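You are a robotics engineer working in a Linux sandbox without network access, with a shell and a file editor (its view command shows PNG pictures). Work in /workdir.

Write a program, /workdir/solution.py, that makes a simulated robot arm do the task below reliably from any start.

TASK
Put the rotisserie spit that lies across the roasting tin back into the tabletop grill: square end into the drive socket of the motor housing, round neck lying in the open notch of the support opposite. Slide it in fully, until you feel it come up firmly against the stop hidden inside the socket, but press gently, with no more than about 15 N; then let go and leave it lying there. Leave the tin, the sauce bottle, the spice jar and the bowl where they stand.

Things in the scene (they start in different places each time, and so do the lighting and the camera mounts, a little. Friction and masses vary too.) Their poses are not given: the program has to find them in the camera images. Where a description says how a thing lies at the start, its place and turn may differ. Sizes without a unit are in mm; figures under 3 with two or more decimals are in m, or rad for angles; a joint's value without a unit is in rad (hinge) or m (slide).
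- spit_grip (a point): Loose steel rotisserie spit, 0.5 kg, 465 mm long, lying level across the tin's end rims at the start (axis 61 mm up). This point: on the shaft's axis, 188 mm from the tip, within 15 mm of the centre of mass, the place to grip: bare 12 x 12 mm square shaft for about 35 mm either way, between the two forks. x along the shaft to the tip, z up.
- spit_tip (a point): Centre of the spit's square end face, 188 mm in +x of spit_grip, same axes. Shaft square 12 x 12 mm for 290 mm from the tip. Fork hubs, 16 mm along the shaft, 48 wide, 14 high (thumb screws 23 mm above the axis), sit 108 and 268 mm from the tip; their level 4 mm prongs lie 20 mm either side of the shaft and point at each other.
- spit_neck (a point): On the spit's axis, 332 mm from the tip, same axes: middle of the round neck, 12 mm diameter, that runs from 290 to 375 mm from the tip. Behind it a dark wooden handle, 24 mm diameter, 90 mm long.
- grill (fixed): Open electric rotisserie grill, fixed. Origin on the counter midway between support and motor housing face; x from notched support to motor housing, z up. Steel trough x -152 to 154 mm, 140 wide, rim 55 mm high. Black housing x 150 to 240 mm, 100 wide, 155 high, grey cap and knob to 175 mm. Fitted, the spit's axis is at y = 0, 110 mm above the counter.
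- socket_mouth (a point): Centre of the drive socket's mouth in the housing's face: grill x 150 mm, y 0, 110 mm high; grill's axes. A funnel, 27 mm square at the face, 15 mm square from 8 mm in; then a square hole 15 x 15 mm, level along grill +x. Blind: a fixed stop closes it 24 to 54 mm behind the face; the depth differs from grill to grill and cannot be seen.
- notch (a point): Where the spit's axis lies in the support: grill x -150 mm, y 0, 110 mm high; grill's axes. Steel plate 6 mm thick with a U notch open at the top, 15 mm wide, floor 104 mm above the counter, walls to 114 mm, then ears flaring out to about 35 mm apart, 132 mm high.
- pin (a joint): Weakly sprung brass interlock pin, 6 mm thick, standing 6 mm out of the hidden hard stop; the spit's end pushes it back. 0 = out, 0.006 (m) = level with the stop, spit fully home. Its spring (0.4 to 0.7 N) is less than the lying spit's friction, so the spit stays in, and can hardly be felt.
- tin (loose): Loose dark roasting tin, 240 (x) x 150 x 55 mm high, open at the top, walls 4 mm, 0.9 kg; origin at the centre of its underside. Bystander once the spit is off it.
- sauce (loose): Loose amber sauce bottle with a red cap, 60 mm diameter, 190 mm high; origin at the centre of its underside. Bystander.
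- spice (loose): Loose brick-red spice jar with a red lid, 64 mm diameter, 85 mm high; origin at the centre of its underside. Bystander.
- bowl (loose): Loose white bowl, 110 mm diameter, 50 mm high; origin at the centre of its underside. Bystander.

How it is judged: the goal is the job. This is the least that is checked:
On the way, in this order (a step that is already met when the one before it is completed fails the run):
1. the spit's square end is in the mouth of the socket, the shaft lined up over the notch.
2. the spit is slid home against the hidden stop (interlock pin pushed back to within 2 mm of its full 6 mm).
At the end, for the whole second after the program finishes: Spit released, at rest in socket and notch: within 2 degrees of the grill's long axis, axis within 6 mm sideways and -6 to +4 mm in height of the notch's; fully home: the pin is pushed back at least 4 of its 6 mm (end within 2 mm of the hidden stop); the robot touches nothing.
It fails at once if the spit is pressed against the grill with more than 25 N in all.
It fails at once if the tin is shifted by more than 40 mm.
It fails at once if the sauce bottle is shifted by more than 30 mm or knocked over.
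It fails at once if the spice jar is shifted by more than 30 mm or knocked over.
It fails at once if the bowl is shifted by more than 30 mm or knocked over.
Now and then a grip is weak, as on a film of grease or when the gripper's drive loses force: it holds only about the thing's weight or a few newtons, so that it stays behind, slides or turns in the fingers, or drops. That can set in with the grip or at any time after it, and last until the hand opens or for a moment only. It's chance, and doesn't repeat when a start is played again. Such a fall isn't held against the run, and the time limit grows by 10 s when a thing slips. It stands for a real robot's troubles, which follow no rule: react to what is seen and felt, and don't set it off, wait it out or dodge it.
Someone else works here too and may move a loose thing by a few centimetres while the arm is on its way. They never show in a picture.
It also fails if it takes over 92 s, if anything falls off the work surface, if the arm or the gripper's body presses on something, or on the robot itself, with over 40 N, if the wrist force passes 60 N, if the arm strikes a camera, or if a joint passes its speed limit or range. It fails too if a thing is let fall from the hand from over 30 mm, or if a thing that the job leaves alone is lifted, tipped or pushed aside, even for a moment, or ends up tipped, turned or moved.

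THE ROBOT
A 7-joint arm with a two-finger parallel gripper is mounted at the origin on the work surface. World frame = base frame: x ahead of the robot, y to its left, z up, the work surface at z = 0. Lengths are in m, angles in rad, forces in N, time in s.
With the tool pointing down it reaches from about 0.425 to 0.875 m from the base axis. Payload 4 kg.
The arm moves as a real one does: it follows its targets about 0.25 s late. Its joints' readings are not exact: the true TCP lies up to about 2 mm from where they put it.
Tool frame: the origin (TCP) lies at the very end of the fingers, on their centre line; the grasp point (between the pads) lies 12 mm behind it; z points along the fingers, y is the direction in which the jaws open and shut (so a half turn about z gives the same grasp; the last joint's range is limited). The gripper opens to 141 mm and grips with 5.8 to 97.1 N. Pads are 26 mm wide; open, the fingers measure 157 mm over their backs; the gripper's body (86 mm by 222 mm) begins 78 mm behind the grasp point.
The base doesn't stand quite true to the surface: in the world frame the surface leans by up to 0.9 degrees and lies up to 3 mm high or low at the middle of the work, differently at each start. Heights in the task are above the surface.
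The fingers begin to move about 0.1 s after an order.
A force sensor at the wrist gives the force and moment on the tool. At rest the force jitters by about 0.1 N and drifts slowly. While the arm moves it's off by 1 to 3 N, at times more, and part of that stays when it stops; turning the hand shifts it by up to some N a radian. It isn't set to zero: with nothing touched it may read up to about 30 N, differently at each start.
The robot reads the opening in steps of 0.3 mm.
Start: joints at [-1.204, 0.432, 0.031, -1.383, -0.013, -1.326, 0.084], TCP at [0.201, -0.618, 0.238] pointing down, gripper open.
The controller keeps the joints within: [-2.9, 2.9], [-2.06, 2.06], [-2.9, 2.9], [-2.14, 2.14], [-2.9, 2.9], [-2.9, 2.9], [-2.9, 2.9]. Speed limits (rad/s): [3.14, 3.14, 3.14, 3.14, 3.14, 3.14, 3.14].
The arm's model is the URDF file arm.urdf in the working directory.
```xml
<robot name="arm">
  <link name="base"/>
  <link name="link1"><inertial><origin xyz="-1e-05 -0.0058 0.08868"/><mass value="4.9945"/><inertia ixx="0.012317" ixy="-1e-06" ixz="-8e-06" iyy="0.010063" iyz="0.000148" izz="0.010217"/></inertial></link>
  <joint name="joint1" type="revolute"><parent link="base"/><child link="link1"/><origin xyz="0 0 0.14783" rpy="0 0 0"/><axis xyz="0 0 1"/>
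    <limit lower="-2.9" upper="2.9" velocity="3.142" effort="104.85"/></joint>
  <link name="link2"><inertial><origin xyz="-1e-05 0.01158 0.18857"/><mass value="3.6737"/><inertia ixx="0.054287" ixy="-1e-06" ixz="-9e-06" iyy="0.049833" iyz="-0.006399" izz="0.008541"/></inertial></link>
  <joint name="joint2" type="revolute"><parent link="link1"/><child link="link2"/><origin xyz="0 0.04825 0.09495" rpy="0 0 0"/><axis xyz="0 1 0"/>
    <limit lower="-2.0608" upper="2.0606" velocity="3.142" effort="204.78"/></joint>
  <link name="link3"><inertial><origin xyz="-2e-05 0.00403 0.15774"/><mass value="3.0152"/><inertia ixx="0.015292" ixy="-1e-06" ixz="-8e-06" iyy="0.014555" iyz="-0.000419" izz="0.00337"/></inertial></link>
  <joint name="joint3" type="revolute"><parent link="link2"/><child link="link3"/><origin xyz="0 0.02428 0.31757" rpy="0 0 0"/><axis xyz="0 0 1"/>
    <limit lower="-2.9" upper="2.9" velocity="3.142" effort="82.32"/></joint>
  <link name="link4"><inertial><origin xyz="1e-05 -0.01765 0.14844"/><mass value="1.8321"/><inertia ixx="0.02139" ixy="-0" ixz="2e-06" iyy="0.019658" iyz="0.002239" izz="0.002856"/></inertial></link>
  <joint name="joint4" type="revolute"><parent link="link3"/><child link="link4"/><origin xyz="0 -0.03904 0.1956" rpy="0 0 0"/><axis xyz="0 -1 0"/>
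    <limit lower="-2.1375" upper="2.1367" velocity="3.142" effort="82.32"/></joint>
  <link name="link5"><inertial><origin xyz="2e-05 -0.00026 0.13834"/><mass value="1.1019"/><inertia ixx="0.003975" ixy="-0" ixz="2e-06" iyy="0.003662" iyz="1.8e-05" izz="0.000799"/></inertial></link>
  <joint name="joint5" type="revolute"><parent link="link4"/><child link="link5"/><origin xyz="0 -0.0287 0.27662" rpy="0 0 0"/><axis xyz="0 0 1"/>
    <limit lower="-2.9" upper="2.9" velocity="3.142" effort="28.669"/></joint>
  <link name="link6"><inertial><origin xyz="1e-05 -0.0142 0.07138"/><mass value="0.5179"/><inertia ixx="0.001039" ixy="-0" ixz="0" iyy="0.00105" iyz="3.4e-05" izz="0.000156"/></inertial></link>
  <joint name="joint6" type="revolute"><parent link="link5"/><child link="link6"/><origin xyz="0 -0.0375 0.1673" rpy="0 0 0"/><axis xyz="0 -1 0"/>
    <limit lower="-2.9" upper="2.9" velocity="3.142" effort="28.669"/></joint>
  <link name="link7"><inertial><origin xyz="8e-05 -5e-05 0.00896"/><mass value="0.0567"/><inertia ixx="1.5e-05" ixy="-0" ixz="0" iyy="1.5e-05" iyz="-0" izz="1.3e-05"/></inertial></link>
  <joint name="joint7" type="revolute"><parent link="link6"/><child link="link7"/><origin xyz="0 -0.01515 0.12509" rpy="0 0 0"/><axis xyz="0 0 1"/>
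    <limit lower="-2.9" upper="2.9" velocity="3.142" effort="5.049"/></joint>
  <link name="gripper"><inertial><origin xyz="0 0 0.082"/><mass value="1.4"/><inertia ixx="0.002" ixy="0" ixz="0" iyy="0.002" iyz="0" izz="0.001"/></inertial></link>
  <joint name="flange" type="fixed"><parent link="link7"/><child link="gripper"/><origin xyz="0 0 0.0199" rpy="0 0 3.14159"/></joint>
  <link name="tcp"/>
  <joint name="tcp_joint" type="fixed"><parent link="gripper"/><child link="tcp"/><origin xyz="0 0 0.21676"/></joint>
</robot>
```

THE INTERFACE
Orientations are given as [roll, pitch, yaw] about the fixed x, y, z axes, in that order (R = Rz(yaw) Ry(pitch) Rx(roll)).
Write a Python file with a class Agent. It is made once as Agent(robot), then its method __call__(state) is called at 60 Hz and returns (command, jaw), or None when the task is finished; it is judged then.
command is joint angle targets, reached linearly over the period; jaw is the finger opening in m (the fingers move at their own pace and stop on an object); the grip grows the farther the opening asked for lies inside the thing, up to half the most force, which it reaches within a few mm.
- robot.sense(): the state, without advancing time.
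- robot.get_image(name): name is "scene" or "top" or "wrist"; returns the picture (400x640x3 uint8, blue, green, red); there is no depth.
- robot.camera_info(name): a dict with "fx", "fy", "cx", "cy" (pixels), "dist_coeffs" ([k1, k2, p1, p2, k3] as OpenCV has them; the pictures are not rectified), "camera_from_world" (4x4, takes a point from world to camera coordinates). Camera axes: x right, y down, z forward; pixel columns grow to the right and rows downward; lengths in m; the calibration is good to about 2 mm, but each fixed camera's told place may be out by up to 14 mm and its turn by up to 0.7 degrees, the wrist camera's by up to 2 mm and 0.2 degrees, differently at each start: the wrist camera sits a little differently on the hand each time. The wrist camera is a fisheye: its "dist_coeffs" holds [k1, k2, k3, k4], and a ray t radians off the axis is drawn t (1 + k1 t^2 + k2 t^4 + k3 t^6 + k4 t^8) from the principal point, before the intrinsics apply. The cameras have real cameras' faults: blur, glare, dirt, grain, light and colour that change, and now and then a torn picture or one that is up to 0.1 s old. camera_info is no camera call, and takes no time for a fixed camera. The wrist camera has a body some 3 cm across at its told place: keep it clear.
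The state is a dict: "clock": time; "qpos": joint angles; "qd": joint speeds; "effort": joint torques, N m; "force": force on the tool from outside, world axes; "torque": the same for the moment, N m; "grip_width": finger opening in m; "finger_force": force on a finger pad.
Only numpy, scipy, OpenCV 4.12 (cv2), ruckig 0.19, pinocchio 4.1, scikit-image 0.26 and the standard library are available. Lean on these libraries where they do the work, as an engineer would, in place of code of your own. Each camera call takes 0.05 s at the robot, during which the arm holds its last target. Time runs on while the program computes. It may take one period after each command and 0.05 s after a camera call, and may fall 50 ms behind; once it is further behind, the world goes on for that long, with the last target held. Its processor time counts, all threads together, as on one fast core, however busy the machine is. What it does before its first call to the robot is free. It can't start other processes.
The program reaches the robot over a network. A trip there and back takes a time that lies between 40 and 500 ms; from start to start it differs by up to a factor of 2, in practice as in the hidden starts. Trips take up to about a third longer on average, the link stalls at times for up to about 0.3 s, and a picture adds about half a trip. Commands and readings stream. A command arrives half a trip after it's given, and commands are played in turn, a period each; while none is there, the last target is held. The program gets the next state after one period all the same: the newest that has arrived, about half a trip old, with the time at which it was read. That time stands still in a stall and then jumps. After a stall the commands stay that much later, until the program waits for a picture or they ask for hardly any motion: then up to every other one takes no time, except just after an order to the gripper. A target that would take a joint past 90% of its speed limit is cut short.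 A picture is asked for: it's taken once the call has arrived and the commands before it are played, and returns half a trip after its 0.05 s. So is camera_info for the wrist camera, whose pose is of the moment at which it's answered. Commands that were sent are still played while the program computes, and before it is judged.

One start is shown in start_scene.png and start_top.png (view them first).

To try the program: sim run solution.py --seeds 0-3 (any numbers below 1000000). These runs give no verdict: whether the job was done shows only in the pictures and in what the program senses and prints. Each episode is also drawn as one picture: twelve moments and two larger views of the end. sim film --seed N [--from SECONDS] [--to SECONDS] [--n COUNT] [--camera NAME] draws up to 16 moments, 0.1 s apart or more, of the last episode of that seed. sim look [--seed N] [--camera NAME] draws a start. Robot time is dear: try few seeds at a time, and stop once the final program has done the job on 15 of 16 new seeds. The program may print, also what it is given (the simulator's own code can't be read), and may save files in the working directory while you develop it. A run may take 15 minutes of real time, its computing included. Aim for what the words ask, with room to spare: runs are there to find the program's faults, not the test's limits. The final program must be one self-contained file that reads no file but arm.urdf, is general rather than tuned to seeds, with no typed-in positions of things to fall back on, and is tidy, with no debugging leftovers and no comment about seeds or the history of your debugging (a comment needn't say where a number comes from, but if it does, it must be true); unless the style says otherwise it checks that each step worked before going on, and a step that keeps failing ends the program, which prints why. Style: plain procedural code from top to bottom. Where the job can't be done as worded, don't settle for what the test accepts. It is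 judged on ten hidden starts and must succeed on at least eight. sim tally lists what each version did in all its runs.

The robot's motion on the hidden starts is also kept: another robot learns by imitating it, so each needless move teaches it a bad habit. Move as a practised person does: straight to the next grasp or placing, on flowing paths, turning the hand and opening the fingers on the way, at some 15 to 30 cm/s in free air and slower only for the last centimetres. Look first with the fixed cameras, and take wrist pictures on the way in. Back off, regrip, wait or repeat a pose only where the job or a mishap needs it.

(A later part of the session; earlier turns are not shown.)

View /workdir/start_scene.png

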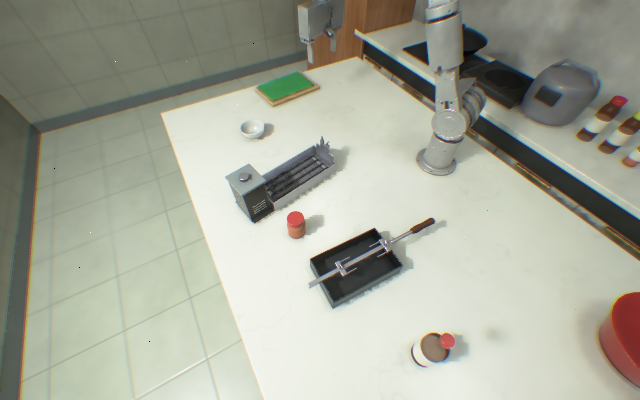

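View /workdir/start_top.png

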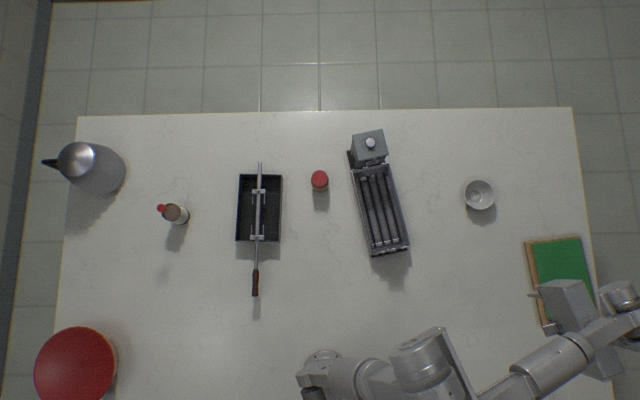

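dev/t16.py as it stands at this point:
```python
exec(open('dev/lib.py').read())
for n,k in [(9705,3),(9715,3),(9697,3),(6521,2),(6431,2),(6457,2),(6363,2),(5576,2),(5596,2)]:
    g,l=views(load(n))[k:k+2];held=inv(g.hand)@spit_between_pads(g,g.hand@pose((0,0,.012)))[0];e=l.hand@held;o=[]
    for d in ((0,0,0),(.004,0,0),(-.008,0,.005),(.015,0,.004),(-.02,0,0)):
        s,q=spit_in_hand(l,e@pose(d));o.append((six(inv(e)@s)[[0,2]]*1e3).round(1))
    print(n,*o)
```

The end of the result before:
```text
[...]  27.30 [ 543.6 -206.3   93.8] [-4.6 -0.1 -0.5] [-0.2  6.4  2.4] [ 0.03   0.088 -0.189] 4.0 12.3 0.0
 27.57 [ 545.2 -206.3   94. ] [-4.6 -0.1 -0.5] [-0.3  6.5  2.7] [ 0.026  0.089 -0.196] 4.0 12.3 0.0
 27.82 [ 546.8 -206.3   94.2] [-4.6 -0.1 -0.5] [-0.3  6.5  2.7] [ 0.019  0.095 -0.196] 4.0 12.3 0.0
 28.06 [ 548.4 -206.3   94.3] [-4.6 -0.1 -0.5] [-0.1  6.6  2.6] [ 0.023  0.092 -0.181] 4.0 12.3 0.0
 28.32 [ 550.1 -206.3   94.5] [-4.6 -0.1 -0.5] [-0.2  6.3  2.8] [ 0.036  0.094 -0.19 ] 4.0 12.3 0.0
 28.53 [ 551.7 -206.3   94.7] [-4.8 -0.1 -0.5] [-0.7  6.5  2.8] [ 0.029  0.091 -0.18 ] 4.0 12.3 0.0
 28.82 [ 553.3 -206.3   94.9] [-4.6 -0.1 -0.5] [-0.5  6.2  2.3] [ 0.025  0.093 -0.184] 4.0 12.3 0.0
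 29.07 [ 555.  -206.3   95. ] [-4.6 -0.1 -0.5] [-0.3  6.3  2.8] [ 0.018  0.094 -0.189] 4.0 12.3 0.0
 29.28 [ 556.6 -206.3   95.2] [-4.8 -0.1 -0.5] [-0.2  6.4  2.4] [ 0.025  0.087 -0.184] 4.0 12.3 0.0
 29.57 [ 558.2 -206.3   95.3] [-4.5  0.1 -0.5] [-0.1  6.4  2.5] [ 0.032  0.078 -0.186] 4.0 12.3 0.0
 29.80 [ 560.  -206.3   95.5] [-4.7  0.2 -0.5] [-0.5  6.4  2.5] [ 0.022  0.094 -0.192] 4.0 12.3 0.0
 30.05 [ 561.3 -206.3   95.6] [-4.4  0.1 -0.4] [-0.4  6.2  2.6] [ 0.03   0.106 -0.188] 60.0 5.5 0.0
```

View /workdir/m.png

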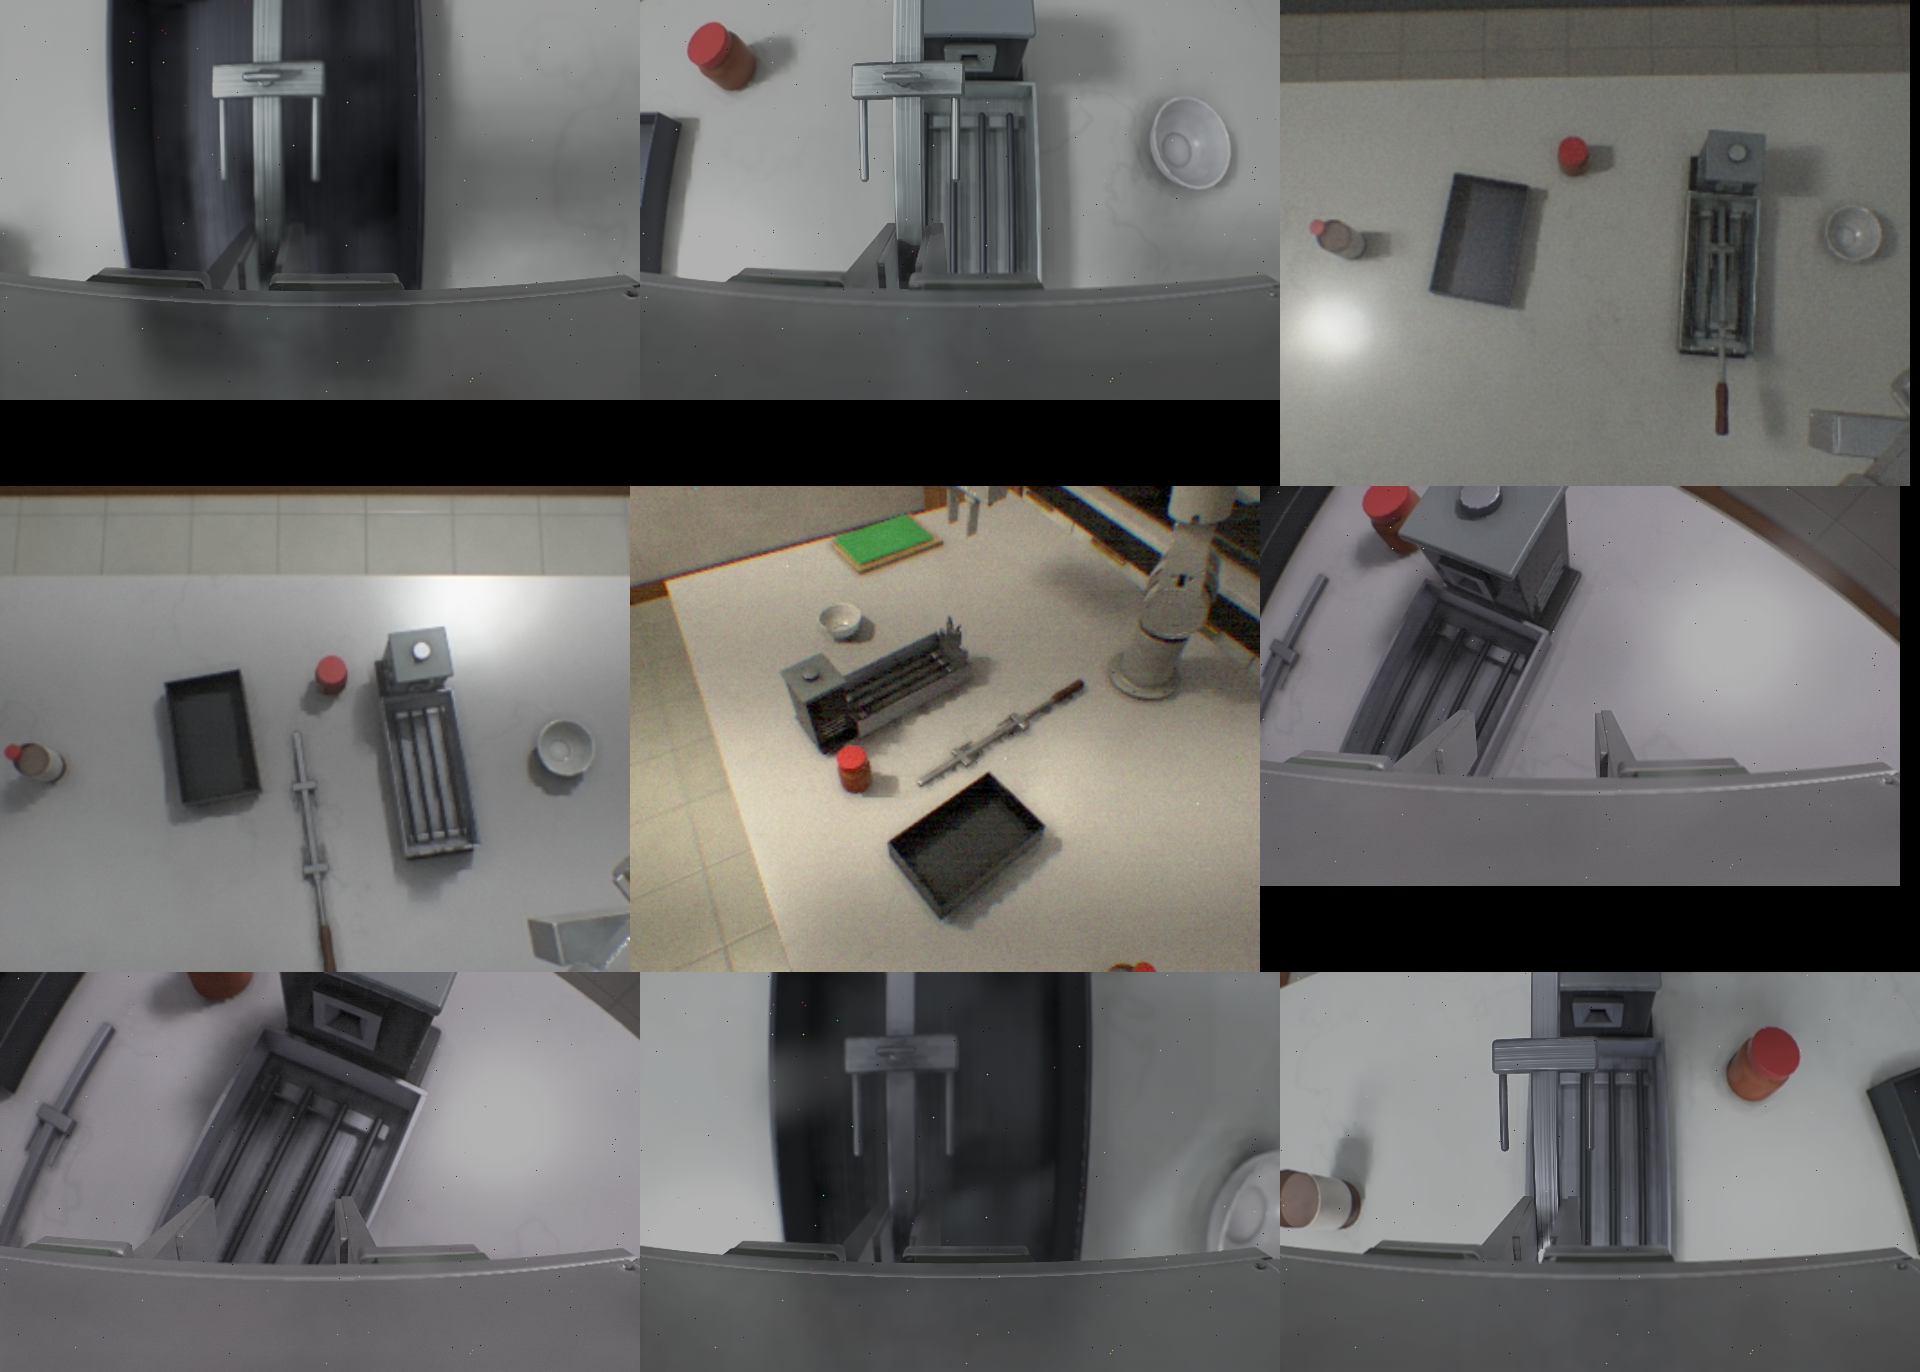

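```bash
cd /workdir; cat > dev/t17.py <<'E'
exec(open('dev/lib.py').read())
cases=[(2318,[.5498,.2527,0,0,0,.1123],[.5195,-.0647,.008,0,0,-.169]),(2320,[.5493,-.1759,0,0,0,.108],[.5182,-.178,.0751,0,.3178,.1135]),(5498,[.552,.19,0,0,0,-.144],[.5078,-.2508,.0643,0,0,.157]),(5467,[.5477,-.259,0,0,0,-.142],[.473,.1263,.013,0,-.04,-.54]),(5456,[.5225,-.2574,0,0,0,-.0996],[.4928,-.2552,.0788,0,.27,-.094]),(5458,[.5276,-.2266,0,0,0,.1426],None)]
out=[]
for n,g,s in cases:
    V=views(load(n));k=[i for i,v in enumerate(V) if v.name=='top'][1];vs=V[k:k+2];G=pose(g[:3],g[3:])
    for v in vs:
        seen,_=roughly(GRILL_AFAR,v,G,(.04,.04,0,0,0,.03),2048);v.camera=pose(G[:3,3]-seen[:3,3])@v.camera
    print(n,s);t=time.time();res=[]
    for y in (-.3,0,.3):
        c=search(SPIT,vs[:1],pose((.55,y,.05)),(.25,.2,0,0,0,1.1),32768)
        c=search(SPIT,vs,c,(.03,.03,.08,0,.45,.12),8192,(4,3,3,2,2,1));c,q=fit(SPIT,vs,c,(.01,.01,.01,.01,.03,.03),(2,2,2));print('   ',six(c),'%.2f'%q);res.append((q,c))
    print('   t',time.time()-t);c=max(res,key=lambda r:r[0])[1];out+=[draw(v,[(SPIT,c)],2) for v in vs]
    if s:
        ws=[halved(v) for v in V[k+2:k+4]];S=pose(s[:3],s[3:])
        for w in ws:
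            a=search(SPIT,[w],S,(.01,.012,.02,.5,.1,.03),8192,(3,2,2,1));a,q=fit(SPIT,[w],a,(.01,.01,.02,.2,.05,.02));print('   single',six(a),'%.2f'%q)
        a,q=fit(SPIT,ws,S,(.01,.01,.02,.2,.1,.02));print('   both',six(a),q);out+=[draw(w,[(SPIT,a)],3) for w in ws]
tile(out)
E
python dev/t17.py
```

View /workdir/m.png

```text
2318 [0.5195, -0.0647, 0.008, 0, 0, -0.169]
    [ 0.4379 -0.3125  0.0631  0.0006  0.227  -0.5323] 0.27
    [ 0.5209 -0.0774 -0.0008  0.0007  0.0575 -0.1696] 0.84
    [ 0.6587  0.2163 -0.0384  0.002   0.415   0.1402] 0.57
   t 0.9153096675872803
   single [ 0.5208 -0.0685  0.0302 -0.0734  0.0417 -0.1478] 0.73
   single [ 0.5213 -0.0481 -0.0363  0.3747  0.1019 -0.1498] 0.67
   both [ 0.5186 -0.0649  0.0096 -0.0511  0.0132 -0.163 ] 0.7262705662665603
2320 [0.5182, -0.178, 0.0751, 0, 0.3178, 0.1135]
    [ 0.5159 -0.1768  0.0802 -0.0007  0.3083  0.1041] 0.84
    [ 0.5162 -0.1766  0.0818 -0.0002  0.3046  0.104 ] 0.83
    [ 0.6941  0.2631  0.0312  0.0032 -0.3584 -1.1324] 0.31
   t 0.8356857299804688
   single [ 0.5187 -0.1757  0.0734  0.3923  0.365   0.1344] 0.82
   single [ 0.5156 -0.1772  0.0631 -0.0408  0.2201  0.1074] 0.88
   both [ 0.5182 -0.1779  0.0748 -0.0091  0.3249  0.115 ] 0.7907849283003876
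5498 [0.5078, -0.2508, 0.0643, 0, 0, 0.157]
    [ 0.5031 -0.2484  0.068  -0.0009 -0.0158  0.1618] 0.89
    [ 0.6568  0.1423 -0.0308  0.0017  0.3619 -0.053 ] 0.54
    [ 0.6564  0.1427 -0.0311 -0.0007  0.3674 -0.0496] 0.56
   t 0.9806363582611084
   single [ 0.5095 -0.237   0.0285  0.1856  0.0639  0.182 ] 0.90
   single [ 0.5073 -0.2509  0.0646 -0.0325  0.0911  0.1625] 0.95
   both [ 0.5083 -0.2505  0.0612 -0.014   0.0055  0.1571] 0.82942319976302
5467 [0.473, 0.1263, 0.013, 0, -0.04, -0.54]
    [ 0.6272 -0.1894  0.1095 -0.002  -0.4469 -0.2444] 0.48
    [ 0.4702  0.1326 -0.0086  0.0001  0.0496 -0.5408] 0.72
    [ 0.4708  0.1323 -0.0085 -0.0001  0.0484 -0.5411] 0.71
   t 0.9694616794586182
   single [ 0.471   0.1245  0.0164  0.3371  0.0504 -0.5286] 0.79
   single [ 0.4732  0.1369 -0.0101  0.0117  0.0438 -0.5381] 0.59
   both [ 0.4723  0.1232  0.024  -0.0172 -0.0281 -0.541 ] 0.6417030097288225
5456 [0.4928, -0.2552, 0.0788, 0, 0.27, -0.094]
    [ 0.49   -0.2551  0.0849 -0.0008  0.2781 -0.0936] 0.77
    [ 0.6711 -0.21    0.0771  0.0003 -0.0413 -0.0658] 0.57
    [ 0.5637  0.2628 -0.0092  0.0025 -0.4489  0.0117] 0.28
   t 0.9907023906707764
   single [ 0.4929 -0.2514  0.0703  0.4051  0.2795 -0.1075] 0.79
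   single [ 0.4893 -0.2531  0.058  -0.1535  0.1642 -0.1015] 0.78
   both [ 0.4926 -0.2552  0.0788 -0.0491  0.2539 -0.0969] 0.71741711783853
5458 None
    [ 0.657  -0.1588  0.0483 -0.0003  0.0423  0.1303] 0.54
    [ 0.4204 -0.0028  0.0108 -0.0014 -0.0033  0.1525] 0.81
    [ 0.5602  0.1057  0.0595 -0.0044 -0.2769  0.61  ] 0.40
   t 0.9566316604614258
```

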